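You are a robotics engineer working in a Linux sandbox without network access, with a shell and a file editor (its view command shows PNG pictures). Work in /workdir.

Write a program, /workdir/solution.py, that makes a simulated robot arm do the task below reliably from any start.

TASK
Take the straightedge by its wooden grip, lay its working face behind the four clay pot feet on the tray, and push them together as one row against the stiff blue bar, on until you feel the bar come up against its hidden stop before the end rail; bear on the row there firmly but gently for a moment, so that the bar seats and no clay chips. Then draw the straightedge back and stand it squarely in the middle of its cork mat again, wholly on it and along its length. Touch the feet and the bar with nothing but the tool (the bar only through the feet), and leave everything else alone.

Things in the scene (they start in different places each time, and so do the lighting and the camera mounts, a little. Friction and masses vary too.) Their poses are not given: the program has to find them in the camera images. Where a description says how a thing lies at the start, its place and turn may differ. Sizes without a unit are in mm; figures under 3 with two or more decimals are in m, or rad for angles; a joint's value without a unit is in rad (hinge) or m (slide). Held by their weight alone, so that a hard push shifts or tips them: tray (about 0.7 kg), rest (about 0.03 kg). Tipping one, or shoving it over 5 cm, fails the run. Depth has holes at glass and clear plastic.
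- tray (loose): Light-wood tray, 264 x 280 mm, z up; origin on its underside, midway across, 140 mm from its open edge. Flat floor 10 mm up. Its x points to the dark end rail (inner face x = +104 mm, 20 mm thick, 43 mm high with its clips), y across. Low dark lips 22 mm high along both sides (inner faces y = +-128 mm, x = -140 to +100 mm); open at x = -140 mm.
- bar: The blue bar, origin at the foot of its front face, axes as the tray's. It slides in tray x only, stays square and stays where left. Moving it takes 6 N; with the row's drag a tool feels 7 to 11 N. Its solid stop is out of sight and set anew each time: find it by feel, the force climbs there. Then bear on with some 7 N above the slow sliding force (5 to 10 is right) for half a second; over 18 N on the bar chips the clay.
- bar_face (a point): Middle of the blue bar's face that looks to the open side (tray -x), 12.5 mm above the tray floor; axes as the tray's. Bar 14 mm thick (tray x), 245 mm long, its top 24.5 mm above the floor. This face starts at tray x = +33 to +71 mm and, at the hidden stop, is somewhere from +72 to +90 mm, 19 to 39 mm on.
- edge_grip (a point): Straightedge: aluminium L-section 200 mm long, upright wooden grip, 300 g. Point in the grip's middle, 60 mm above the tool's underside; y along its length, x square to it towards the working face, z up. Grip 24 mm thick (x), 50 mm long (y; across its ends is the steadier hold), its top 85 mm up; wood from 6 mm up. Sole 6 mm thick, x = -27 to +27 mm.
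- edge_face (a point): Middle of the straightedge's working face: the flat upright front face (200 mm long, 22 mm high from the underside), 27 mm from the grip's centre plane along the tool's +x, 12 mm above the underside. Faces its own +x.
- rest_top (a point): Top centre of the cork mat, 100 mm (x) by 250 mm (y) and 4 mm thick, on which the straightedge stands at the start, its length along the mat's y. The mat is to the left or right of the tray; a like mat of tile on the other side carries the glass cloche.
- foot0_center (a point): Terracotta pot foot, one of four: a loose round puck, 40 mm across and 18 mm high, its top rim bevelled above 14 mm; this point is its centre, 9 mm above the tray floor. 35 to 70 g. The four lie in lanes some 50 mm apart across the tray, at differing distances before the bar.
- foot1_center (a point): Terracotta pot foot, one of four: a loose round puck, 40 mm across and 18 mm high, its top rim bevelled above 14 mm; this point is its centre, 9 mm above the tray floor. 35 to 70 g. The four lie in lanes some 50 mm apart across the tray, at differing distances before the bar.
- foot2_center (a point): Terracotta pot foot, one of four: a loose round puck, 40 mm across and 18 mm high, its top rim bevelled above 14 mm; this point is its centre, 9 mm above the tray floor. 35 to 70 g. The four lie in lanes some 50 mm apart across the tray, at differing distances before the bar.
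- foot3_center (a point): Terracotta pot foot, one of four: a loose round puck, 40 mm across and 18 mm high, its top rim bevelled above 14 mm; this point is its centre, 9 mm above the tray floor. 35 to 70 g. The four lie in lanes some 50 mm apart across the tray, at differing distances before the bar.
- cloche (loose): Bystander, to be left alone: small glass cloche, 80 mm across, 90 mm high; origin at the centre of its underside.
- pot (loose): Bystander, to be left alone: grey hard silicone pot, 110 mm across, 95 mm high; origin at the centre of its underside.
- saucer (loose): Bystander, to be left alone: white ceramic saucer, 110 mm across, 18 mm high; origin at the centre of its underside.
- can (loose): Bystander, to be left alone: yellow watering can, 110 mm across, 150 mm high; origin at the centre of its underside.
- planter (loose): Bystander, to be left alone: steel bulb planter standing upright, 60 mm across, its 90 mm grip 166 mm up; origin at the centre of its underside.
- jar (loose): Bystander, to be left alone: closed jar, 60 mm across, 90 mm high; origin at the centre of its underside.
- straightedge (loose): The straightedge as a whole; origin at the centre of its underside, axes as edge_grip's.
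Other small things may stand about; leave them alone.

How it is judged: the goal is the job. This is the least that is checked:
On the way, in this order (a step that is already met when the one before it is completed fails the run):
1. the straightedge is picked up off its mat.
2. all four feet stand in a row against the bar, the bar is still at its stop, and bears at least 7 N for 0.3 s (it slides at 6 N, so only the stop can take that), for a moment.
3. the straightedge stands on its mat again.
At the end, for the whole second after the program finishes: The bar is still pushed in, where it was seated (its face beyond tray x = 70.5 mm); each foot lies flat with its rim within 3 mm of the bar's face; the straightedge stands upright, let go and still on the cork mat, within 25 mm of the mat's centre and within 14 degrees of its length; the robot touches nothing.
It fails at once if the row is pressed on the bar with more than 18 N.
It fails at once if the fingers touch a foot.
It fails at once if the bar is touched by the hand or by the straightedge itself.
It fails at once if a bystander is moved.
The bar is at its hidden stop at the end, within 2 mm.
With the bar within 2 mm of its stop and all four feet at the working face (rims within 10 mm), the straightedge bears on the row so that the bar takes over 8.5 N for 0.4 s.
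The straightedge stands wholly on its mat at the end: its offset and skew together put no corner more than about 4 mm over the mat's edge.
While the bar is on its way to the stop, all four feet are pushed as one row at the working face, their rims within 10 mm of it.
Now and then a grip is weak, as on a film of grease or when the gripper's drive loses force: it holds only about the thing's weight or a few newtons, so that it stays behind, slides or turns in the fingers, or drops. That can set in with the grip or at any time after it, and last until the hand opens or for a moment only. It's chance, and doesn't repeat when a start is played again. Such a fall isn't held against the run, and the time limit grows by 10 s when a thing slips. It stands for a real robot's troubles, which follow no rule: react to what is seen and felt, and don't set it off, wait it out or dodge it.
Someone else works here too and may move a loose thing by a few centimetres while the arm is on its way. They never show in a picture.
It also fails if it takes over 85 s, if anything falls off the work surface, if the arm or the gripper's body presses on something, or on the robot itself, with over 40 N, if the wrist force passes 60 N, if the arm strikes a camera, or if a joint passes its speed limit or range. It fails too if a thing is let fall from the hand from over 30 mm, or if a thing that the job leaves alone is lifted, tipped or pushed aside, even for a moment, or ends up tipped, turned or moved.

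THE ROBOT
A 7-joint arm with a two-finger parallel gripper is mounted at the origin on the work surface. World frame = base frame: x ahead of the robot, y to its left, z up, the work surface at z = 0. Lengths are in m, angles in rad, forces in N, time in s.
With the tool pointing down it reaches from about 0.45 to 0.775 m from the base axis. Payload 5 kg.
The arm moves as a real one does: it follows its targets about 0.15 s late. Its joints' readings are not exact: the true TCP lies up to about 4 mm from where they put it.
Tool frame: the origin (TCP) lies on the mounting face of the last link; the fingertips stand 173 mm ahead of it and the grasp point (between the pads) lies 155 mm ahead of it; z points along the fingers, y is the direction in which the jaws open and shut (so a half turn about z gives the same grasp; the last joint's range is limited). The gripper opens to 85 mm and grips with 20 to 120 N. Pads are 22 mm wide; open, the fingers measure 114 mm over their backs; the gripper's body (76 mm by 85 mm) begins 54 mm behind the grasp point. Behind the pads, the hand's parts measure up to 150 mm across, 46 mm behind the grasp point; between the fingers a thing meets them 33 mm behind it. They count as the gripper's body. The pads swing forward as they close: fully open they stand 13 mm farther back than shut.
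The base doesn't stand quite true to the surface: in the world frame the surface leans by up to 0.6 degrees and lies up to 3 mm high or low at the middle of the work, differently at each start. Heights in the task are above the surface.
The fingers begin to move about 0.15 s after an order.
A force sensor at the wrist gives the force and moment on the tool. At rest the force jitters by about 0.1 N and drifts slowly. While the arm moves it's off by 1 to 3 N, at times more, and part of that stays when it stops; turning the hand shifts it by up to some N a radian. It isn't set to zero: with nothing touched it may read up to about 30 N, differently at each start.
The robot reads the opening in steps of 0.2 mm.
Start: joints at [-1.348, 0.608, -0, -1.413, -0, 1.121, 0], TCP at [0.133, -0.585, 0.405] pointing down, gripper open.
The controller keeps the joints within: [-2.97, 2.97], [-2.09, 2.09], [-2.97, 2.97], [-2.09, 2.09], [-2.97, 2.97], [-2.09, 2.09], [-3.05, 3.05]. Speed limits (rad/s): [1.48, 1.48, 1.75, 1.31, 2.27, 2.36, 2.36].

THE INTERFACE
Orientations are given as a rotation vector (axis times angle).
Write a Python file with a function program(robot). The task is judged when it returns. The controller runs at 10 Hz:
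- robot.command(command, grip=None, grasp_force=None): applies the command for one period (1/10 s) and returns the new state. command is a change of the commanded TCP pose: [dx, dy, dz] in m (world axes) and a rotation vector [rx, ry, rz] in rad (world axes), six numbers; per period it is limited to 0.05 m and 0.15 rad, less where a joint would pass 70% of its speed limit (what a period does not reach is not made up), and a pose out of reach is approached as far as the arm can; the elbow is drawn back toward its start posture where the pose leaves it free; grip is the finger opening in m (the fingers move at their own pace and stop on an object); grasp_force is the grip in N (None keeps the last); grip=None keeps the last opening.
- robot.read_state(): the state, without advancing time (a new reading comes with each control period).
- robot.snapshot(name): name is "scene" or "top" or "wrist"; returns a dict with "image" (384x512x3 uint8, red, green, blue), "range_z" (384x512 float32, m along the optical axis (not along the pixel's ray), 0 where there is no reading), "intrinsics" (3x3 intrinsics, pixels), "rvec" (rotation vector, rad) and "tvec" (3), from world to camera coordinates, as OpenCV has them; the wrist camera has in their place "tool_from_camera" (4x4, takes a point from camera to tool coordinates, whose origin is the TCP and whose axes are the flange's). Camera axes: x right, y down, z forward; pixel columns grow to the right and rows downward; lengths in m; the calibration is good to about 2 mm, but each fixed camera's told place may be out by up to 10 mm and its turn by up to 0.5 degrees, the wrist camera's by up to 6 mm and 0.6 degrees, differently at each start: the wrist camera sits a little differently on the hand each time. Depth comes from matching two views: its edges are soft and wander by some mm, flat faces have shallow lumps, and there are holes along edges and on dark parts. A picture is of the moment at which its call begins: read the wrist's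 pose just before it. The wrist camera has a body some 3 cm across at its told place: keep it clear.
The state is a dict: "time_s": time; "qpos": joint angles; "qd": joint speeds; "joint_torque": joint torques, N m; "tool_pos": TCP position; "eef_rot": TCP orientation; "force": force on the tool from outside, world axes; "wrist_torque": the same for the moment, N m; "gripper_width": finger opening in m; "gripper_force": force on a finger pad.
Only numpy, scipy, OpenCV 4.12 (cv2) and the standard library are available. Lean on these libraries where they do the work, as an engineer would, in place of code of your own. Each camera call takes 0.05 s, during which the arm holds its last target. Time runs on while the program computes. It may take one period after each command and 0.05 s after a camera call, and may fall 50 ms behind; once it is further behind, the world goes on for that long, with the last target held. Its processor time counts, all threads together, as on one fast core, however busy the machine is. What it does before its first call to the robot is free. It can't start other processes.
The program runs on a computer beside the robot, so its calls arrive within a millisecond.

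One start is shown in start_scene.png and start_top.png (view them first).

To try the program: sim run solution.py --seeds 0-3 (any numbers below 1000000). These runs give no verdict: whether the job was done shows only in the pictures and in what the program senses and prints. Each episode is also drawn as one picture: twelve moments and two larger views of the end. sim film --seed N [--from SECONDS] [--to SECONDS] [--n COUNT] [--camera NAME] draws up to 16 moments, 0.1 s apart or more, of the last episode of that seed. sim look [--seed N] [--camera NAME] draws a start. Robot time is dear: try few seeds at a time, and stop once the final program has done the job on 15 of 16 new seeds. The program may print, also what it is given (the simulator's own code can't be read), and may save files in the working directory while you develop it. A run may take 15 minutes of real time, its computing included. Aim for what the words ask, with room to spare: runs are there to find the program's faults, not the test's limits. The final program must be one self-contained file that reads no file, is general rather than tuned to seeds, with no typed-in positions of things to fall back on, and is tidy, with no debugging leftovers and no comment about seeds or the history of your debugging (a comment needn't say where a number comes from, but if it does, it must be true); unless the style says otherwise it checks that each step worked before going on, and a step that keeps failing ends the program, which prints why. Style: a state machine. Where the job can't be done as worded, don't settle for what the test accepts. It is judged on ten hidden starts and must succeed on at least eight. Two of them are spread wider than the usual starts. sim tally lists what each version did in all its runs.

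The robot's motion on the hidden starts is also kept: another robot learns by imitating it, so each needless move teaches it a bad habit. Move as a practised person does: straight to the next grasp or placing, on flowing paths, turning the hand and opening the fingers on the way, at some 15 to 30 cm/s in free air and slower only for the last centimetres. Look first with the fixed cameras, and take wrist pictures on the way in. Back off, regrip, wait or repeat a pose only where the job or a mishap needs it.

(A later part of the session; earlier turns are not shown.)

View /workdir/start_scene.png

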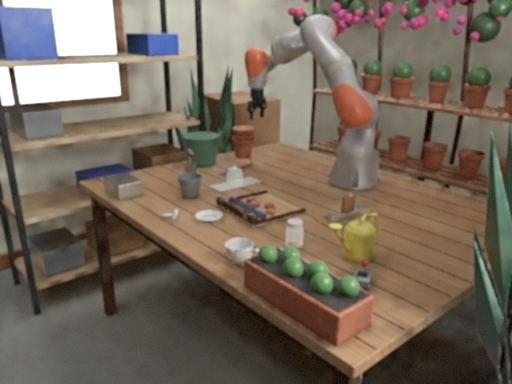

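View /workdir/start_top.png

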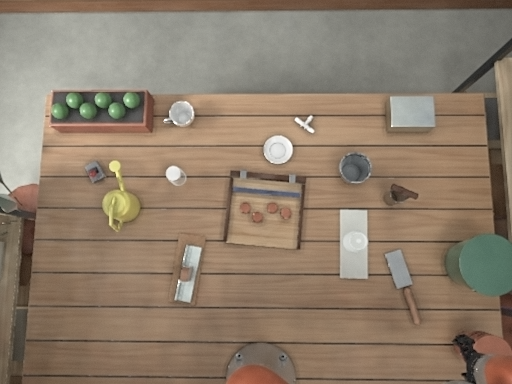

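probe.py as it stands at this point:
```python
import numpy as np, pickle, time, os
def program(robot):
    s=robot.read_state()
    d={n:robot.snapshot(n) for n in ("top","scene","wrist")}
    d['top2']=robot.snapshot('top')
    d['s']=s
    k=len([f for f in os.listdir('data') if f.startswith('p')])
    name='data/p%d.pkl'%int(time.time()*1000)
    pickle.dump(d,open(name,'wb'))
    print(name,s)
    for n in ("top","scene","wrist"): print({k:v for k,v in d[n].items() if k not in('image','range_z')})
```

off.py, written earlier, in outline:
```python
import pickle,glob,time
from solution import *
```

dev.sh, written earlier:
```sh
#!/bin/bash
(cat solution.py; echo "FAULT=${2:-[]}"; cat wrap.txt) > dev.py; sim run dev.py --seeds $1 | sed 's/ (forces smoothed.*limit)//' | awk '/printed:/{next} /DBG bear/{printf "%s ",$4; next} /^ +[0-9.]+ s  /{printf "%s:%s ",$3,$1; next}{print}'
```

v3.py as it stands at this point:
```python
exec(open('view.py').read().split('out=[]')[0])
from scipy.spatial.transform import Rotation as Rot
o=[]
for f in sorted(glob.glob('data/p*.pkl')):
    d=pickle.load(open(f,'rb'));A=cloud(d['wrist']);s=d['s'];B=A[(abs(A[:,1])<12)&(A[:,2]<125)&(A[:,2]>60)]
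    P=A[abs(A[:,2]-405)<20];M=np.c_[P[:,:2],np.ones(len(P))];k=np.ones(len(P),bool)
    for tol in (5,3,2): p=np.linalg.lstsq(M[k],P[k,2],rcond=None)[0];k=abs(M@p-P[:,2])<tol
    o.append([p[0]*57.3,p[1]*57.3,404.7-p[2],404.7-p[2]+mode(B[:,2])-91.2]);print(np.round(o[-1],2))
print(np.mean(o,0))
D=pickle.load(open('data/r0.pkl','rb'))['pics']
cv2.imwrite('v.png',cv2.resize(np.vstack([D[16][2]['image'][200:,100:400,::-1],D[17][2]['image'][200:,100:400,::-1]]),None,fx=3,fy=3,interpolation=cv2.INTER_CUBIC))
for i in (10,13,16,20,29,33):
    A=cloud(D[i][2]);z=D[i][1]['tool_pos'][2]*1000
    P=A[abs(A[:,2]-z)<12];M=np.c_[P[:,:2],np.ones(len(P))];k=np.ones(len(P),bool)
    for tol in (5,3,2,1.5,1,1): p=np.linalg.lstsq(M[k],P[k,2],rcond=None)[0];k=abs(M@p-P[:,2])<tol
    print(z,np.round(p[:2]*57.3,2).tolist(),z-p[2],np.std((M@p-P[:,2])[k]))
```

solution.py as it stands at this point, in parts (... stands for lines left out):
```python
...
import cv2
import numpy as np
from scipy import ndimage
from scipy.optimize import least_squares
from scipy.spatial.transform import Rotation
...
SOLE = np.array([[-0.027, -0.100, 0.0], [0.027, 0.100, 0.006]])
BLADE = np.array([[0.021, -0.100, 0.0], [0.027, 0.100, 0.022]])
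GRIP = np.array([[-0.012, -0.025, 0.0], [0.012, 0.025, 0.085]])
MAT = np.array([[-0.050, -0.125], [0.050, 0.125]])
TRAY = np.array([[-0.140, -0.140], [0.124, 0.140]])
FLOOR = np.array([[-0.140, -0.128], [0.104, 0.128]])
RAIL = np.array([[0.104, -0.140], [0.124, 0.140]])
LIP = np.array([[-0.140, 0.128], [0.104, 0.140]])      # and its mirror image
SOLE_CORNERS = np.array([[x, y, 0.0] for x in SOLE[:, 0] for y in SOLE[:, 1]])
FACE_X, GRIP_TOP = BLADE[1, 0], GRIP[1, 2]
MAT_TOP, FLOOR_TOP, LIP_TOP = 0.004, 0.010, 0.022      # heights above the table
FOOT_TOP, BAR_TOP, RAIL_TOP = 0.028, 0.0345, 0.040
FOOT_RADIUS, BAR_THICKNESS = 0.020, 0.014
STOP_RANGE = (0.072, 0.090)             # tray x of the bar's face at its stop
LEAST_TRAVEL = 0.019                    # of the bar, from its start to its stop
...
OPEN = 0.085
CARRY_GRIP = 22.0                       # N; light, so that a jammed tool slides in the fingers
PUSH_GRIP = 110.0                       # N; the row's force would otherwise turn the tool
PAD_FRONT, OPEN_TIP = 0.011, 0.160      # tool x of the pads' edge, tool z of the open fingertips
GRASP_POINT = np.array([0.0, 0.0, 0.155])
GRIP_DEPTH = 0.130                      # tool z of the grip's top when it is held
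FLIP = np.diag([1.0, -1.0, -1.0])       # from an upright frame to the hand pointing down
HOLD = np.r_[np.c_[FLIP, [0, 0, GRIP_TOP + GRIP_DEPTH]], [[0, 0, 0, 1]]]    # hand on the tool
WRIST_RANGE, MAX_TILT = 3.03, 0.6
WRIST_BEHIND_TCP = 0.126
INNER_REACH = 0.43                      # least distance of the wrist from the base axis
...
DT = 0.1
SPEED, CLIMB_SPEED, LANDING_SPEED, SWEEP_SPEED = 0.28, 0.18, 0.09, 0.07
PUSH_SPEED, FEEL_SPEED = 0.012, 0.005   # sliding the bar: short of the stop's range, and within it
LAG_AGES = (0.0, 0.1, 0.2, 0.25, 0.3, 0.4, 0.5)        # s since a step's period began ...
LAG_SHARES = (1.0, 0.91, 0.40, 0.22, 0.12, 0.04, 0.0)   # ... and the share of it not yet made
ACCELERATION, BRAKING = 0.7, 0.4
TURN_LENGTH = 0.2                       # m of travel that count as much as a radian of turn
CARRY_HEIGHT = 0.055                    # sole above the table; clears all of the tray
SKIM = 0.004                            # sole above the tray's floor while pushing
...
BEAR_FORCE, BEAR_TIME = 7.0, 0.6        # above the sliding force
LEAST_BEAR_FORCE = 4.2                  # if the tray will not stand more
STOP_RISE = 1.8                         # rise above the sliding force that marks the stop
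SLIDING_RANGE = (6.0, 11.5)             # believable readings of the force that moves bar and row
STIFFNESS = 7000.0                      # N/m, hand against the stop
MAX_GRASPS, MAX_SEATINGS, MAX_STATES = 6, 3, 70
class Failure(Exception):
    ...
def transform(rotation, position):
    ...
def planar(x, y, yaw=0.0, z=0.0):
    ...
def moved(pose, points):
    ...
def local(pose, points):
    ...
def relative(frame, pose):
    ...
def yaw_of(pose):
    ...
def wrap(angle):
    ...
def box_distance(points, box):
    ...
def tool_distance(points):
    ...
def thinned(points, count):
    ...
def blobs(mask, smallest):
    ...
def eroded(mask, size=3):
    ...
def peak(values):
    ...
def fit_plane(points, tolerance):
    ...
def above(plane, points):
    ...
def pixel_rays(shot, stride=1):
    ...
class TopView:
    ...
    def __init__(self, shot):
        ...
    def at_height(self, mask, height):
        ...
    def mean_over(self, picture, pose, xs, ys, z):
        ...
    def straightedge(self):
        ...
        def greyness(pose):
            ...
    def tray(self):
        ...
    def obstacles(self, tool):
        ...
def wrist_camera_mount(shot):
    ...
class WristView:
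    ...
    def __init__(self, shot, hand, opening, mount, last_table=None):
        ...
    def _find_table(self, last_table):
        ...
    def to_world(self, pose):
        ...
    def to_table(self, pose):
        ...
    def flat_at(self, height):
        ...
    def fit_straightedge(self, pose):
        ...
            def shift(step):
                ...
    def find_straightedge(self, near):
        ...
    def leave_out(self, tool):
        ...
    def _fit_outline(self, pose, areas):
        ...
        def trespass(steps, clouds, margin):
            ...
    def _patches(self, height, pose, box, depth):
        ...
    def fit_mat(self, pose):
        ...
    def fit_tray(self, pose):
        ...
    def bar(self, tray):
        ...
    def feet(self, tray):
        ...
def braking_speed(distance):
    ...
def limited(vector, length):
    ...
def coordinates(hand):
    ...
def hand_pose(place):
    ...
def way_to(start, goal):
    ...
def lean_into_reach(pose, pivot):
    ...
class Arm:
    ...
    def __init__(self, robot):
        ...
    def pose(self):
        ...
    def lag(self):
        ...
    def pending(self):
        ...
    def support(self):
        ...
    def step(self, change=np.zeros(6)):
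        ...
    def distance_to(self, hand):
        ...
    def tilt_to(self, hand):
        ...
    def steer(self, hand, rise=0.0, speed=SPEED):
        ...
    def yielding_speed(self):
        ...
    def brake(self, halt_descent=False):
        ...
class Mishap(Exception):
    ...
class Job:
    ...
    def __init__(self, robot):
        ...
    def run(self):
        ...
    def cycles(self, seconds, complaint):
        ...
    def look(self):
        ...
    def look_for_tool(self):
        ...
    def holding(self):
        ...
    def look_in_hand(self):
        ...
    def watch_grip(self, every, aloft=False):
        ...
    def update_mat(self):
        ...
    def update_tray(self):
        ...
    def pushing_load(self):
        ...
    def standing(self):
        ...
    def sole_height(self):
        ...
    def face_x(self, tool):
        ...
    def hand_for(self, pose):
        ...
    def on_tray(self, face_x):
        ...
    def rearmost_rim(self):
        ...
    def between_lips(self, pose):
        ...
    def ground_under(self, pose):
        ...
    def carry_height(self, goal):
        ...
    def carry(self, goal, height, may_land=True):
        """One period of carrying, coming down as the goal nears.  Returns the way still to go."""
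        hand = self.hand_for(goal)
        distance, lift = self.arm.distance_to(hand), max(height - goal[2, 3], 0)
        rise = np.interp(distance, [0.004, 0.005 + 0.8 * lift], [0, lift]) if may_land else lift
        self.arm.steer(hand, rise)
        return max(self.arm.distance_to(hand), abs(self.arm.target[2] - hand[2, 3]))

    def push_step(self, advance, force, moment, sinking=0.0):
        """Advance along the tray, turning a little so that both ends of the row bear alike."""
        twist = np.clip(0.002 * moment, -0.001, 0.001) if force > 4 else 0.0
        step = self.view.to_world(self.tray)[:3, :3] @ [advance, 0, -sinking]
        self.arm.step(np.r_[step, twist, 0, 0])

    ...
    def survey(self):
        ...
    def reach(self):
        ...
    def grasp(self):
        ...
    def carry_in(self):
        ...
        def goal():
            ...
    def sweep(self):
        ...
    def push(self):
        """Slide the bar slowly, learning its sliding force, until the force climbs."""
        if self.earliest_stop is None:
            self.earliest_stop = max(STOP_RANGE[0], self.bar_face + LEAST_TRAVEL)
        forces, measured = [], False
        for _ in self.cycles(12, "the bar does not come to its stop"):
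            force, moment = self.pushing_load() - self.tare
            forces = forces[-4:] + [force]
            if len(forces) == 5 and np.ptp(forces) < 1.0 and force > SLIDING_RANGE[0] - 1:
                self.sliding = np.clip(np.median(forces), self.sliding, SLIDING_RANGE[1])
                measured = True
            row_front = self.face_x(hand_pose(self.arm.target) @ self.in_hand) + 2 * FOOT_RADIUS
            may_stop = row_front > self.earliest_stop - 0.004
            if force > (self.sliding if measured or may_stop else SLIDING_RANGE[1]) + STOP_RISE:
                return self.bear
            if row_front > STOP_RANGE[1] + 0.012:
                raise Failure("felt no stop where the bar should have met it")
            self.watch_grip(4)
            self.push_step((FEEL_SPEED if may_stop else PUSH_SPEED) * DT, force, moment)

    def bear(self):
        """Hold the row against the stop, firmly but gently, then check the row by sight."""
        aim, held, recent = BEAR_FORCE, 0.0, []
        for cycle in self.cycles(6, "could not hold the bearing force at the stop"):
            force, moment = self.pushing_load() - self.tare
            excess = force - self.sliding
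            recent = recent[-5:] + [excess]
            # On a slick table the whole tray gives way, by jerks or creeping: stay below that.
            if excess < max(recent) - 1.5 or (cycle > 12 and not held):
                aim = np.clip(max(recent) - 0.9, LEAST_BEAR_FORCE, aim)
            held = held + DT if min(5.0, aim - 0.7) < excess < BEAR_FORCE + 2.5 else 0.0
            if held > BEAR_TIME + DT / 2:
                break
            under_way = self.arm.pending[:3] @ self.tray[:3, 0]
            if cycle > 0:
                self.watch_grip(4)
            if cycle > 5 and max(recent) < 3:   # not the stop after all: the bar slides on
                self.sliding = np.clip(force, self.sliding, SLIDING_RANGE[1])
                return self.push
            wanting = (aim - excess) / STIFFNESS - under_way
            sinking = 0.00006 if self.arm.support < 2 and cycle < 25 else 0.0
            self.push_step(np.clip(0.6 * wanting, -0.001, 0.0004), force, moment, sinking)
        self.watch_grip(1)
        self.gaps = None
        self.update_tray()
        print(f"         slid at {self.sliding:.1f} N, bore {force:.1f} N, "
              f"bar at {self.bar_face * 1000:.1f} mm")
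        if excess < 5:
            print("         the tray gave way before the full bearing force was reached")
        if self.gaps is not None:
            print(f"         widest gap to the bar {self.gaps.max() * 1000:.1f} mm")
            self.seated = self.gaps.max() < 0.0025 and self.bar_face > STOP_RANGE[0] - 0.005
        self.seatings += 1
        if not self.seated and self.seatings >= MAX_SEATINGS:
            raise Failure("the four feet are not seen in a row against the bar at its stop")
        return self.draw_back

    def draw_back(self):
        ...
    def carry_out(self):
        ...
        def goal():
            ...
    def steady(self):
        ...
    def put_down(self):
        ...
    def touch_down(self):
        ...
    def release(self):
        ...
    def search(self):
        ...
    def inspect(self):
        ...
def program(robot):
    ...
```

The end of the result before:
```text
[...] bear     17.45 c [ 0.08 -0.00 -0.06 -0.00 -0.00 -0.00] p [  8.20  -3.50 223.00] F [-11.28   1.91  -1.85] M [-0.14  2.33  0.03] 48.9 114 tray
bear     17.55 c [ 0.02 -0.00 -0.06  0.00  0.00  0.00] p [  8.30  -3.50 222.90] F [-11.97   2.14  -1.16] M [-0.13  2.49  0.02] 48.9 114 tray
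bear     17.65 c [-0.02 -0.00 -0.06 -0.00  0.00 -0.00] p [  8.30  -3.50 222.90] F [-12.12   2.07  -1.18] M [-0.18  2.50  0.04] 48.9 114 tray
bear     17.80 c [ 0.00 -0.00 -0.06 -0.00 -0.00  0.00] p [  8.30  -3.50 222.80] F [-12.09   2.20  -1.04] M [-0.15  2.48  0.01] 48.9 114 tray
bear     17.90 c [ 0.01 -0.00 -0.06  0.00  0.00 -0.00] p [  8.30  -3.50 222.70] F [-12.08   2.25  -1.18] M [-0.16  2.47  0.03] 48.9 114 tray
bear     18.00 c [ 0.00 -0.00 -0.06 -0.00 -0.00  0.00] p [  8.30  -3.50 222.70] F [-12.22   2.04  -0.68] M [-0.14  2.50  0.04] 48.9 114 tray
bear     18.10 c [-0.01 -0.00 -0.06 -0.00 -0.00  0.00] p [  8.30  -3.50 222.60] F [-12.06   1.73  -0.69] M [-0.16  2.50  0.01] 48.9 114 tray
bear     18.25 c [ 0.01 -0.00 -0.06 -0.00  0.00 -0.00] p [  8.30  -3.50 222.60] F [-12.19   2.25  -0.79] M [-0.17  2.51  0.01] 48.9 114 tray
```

```bash
cd /workdir; python3 - <<'E'
s=open('solution.py').read()
def rep(a,b):
    global s
    assert s.count(a)==1,(a,s.count(a)); s=s.replace(a,b)
rep(", moment, sinking=0.0):",", moment):")
rep('''        step = self.view.to_world(self.tray)[:3, :3] @ [advance, 0, -sinking]
        self.arm.step(np.r_[step, twist, 0, 0])''','''        self.arm.step(np.r_[advance * self.view.to_world(self.tray)[:3, 0], twist, 0, 0])''')
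rep('''            sinking = 0.00006 if self.arm.support < 2 and cycle < 25 else 0.0
''','')
rep("force, moment, sinking)","force, moment)")
open('solution.py','w').write(s)
E
./dev.sh 201-201 "[('carry_in',25,1,.0508)]"; rm data/p*.pkl; sim run probe.py --seeds 300-323 >/dev/null; cat > chk5.py <<'E'
from off import *
ims=[]
for f in sorted(glob.glob('data/p*.pkl')):
    d=pickle.load(open(f,'rb'));T=TopView(d['top']);a=T.straightedge();b=T.tray();m=wrist_camera_mount(d['wrist'])
    im=cv2.resize(d['top']['image'][...,::-1],None,fx=1.5,fy=1.5)
    def dr(pose,pts,c):
        q=(moved(pose,np.array(pts))-T.centre)@T.rotation.T@T.intrinsics.T;cv2.polylines(im,[(q[:,:2]/q[:,2:]*1.5).astype('int32')],False,c,1)
    dr(a,[[.027,-.1,.01],[.027,.1,.01]],(0,0,255));dr(a,[[0,0,.01],[.07,0,.01]],(0,0,255));dr(b[0],[[-.14,-.14,.01],[.124,-.14,.03],[.124,.14,.03],[-.14,.14,.01]],(0,255,0))
    ims.append(im[170:500,140:620]);r=np.hypot(*a[:2,3])
    print('tool r %.2f q7 %.0f'%(r,np.degrees(yaw_of(a)-np.arctan2(a[1,3],a[0,3]))),np.array(fmt(b[0]))[[0,1,3]],round(b[1],3),(m-d['wrist']['tool_from_camera'])[:3,3]*1000)
cv2.imwrite('v.png',np.vstack([np.hstack(ims[i:i+4]) for i in range(0,24,4)]))
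E
python3 chk5.py
```

View /workdir/v.png

```text
seed 201: ran (27.0 s, 0.05 s of it while the program computed)
  peaks: {'wrist_N': 35.54, 'joint_speed': 0.38}
survey:0.0 reach:0.0 grasp:6.2 carry_in:6.8     FAULT carry_in
             weak grip: 0 N on the pads, the straightedge shifted 8.7 mm
steady:9.8 release:9.9 reach:10.3 grasp:11.2 sweep:11.8 push:13.3 bear:18.8              slid at 7.2 N, bore 12.8 N, bar at 76.1 mm
             widest gap to the bar 0.8 mm
draw_back:20.2 carry_out:20.6 touch_down:24.1 release:24.6 inspect:24.9              0.5 mm off the mat's centre, skew -0.0 deg, corners 22.7 mm inside
    done
    data/run18797645 t=25.6
seed 201 drawn, picture: /workdir/pics/film_56_201.png
1 run
tool r 0.61 q7 128 [622.9  31.2  -8.6] 0.064 [ 1.7 -3.6  4.5]
tool r 0.63 q7 66 [662.8   1.4   2.2] 0.056 [ 4.9 -1.2  5.4]
tool r 0.59 q7 116 [644.6  53.7  -8.1] 0.054 [-3.3 -4.   5.1]
tool r 0.51 q7 116 [621.2  19.2  15. ] 0.048 [1.9 0.2 5. ]
tool r 0.56 q7 140 [561.5 104.2  13.5] 0.05 [-3.4 -6.8  2.2]
tool r 0.67 q7 120 [622.    0.6   1.6] 0.044 [-1.5 -2.6  1.6]
tool r 0.55 q7 120 [548.7  81.3  12.2] 0.054 [ 2.1 -2.7  3.8]
tool r 0.51 q7 31 [599.  -14.1   4.4] 0.05 [-4.7  2.4  3.6]
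tool r 0.64 q7 43 [593.9 -60.    4.3] 0.058 [-4.3  0.6  4.9]
tool r 0.52 q7 53 [650.  -29.7   7.1] 0.054 [-0.9 -0.8  1.4]
tool r 0.59 q7 74 [603.  -63.7   6.4] 0.05 [-3.1  0.5  4.6]
tool r 0.62 q7 50 [651.4  90.8   0.2] 0.04 [-5.6  2.9  6.5]
tool r 0.45 q7 125 [654.9  50.2  -3.4] 0.056 [-5.4 -0.4  8. ]
tool r 0.52 q7 123 [530.9  83.6 -16.4] 0.05 [-0.2 -4.9  6.9]
tool r 0.66 q7 64 [584.6  -2.5   7.8] 0.068 [ 1.4 -2.5  5. ]
tool r 0.54 q7 41 [628.8 -41.8   2.1] 0.062 [-2.2  1.   9.4]
tool r 0.58 q7 105 [603.9  39.2  10.5] 0.056 [ 2.9 -1.2  5.1]
tool r 0.60 q7 72 [647.2 -54.3 -13.5] 0.048 [ 0.5 -1.6  6. ]
tool r 0.65 q7 62 [607.6 -68.2   0.6] 0.064 [-5.6 -1.5  9.3]
tool r 0.54 q7 134 [518.5  86.6  -7.7] 0.062 [ 1.8 -0.8  3.3]
tool r 0.53 q7 48 [531.   45.8   4.6] 0.06 [-4.1  1.9  4.6]
tool r 0.55 q7 112 [606.5   6.8   7.3] 0.056 [-2.2  5.1  5.9]
tool r 0.50 q7 125 [637.5  59.9   8.4] 0.054 [-3.3 -3.2  2. ]
tool r 0.63 q7 60 [616.9 -19.8  -8.1] 0.052 [ 3.6 -0.8  3.1]
```

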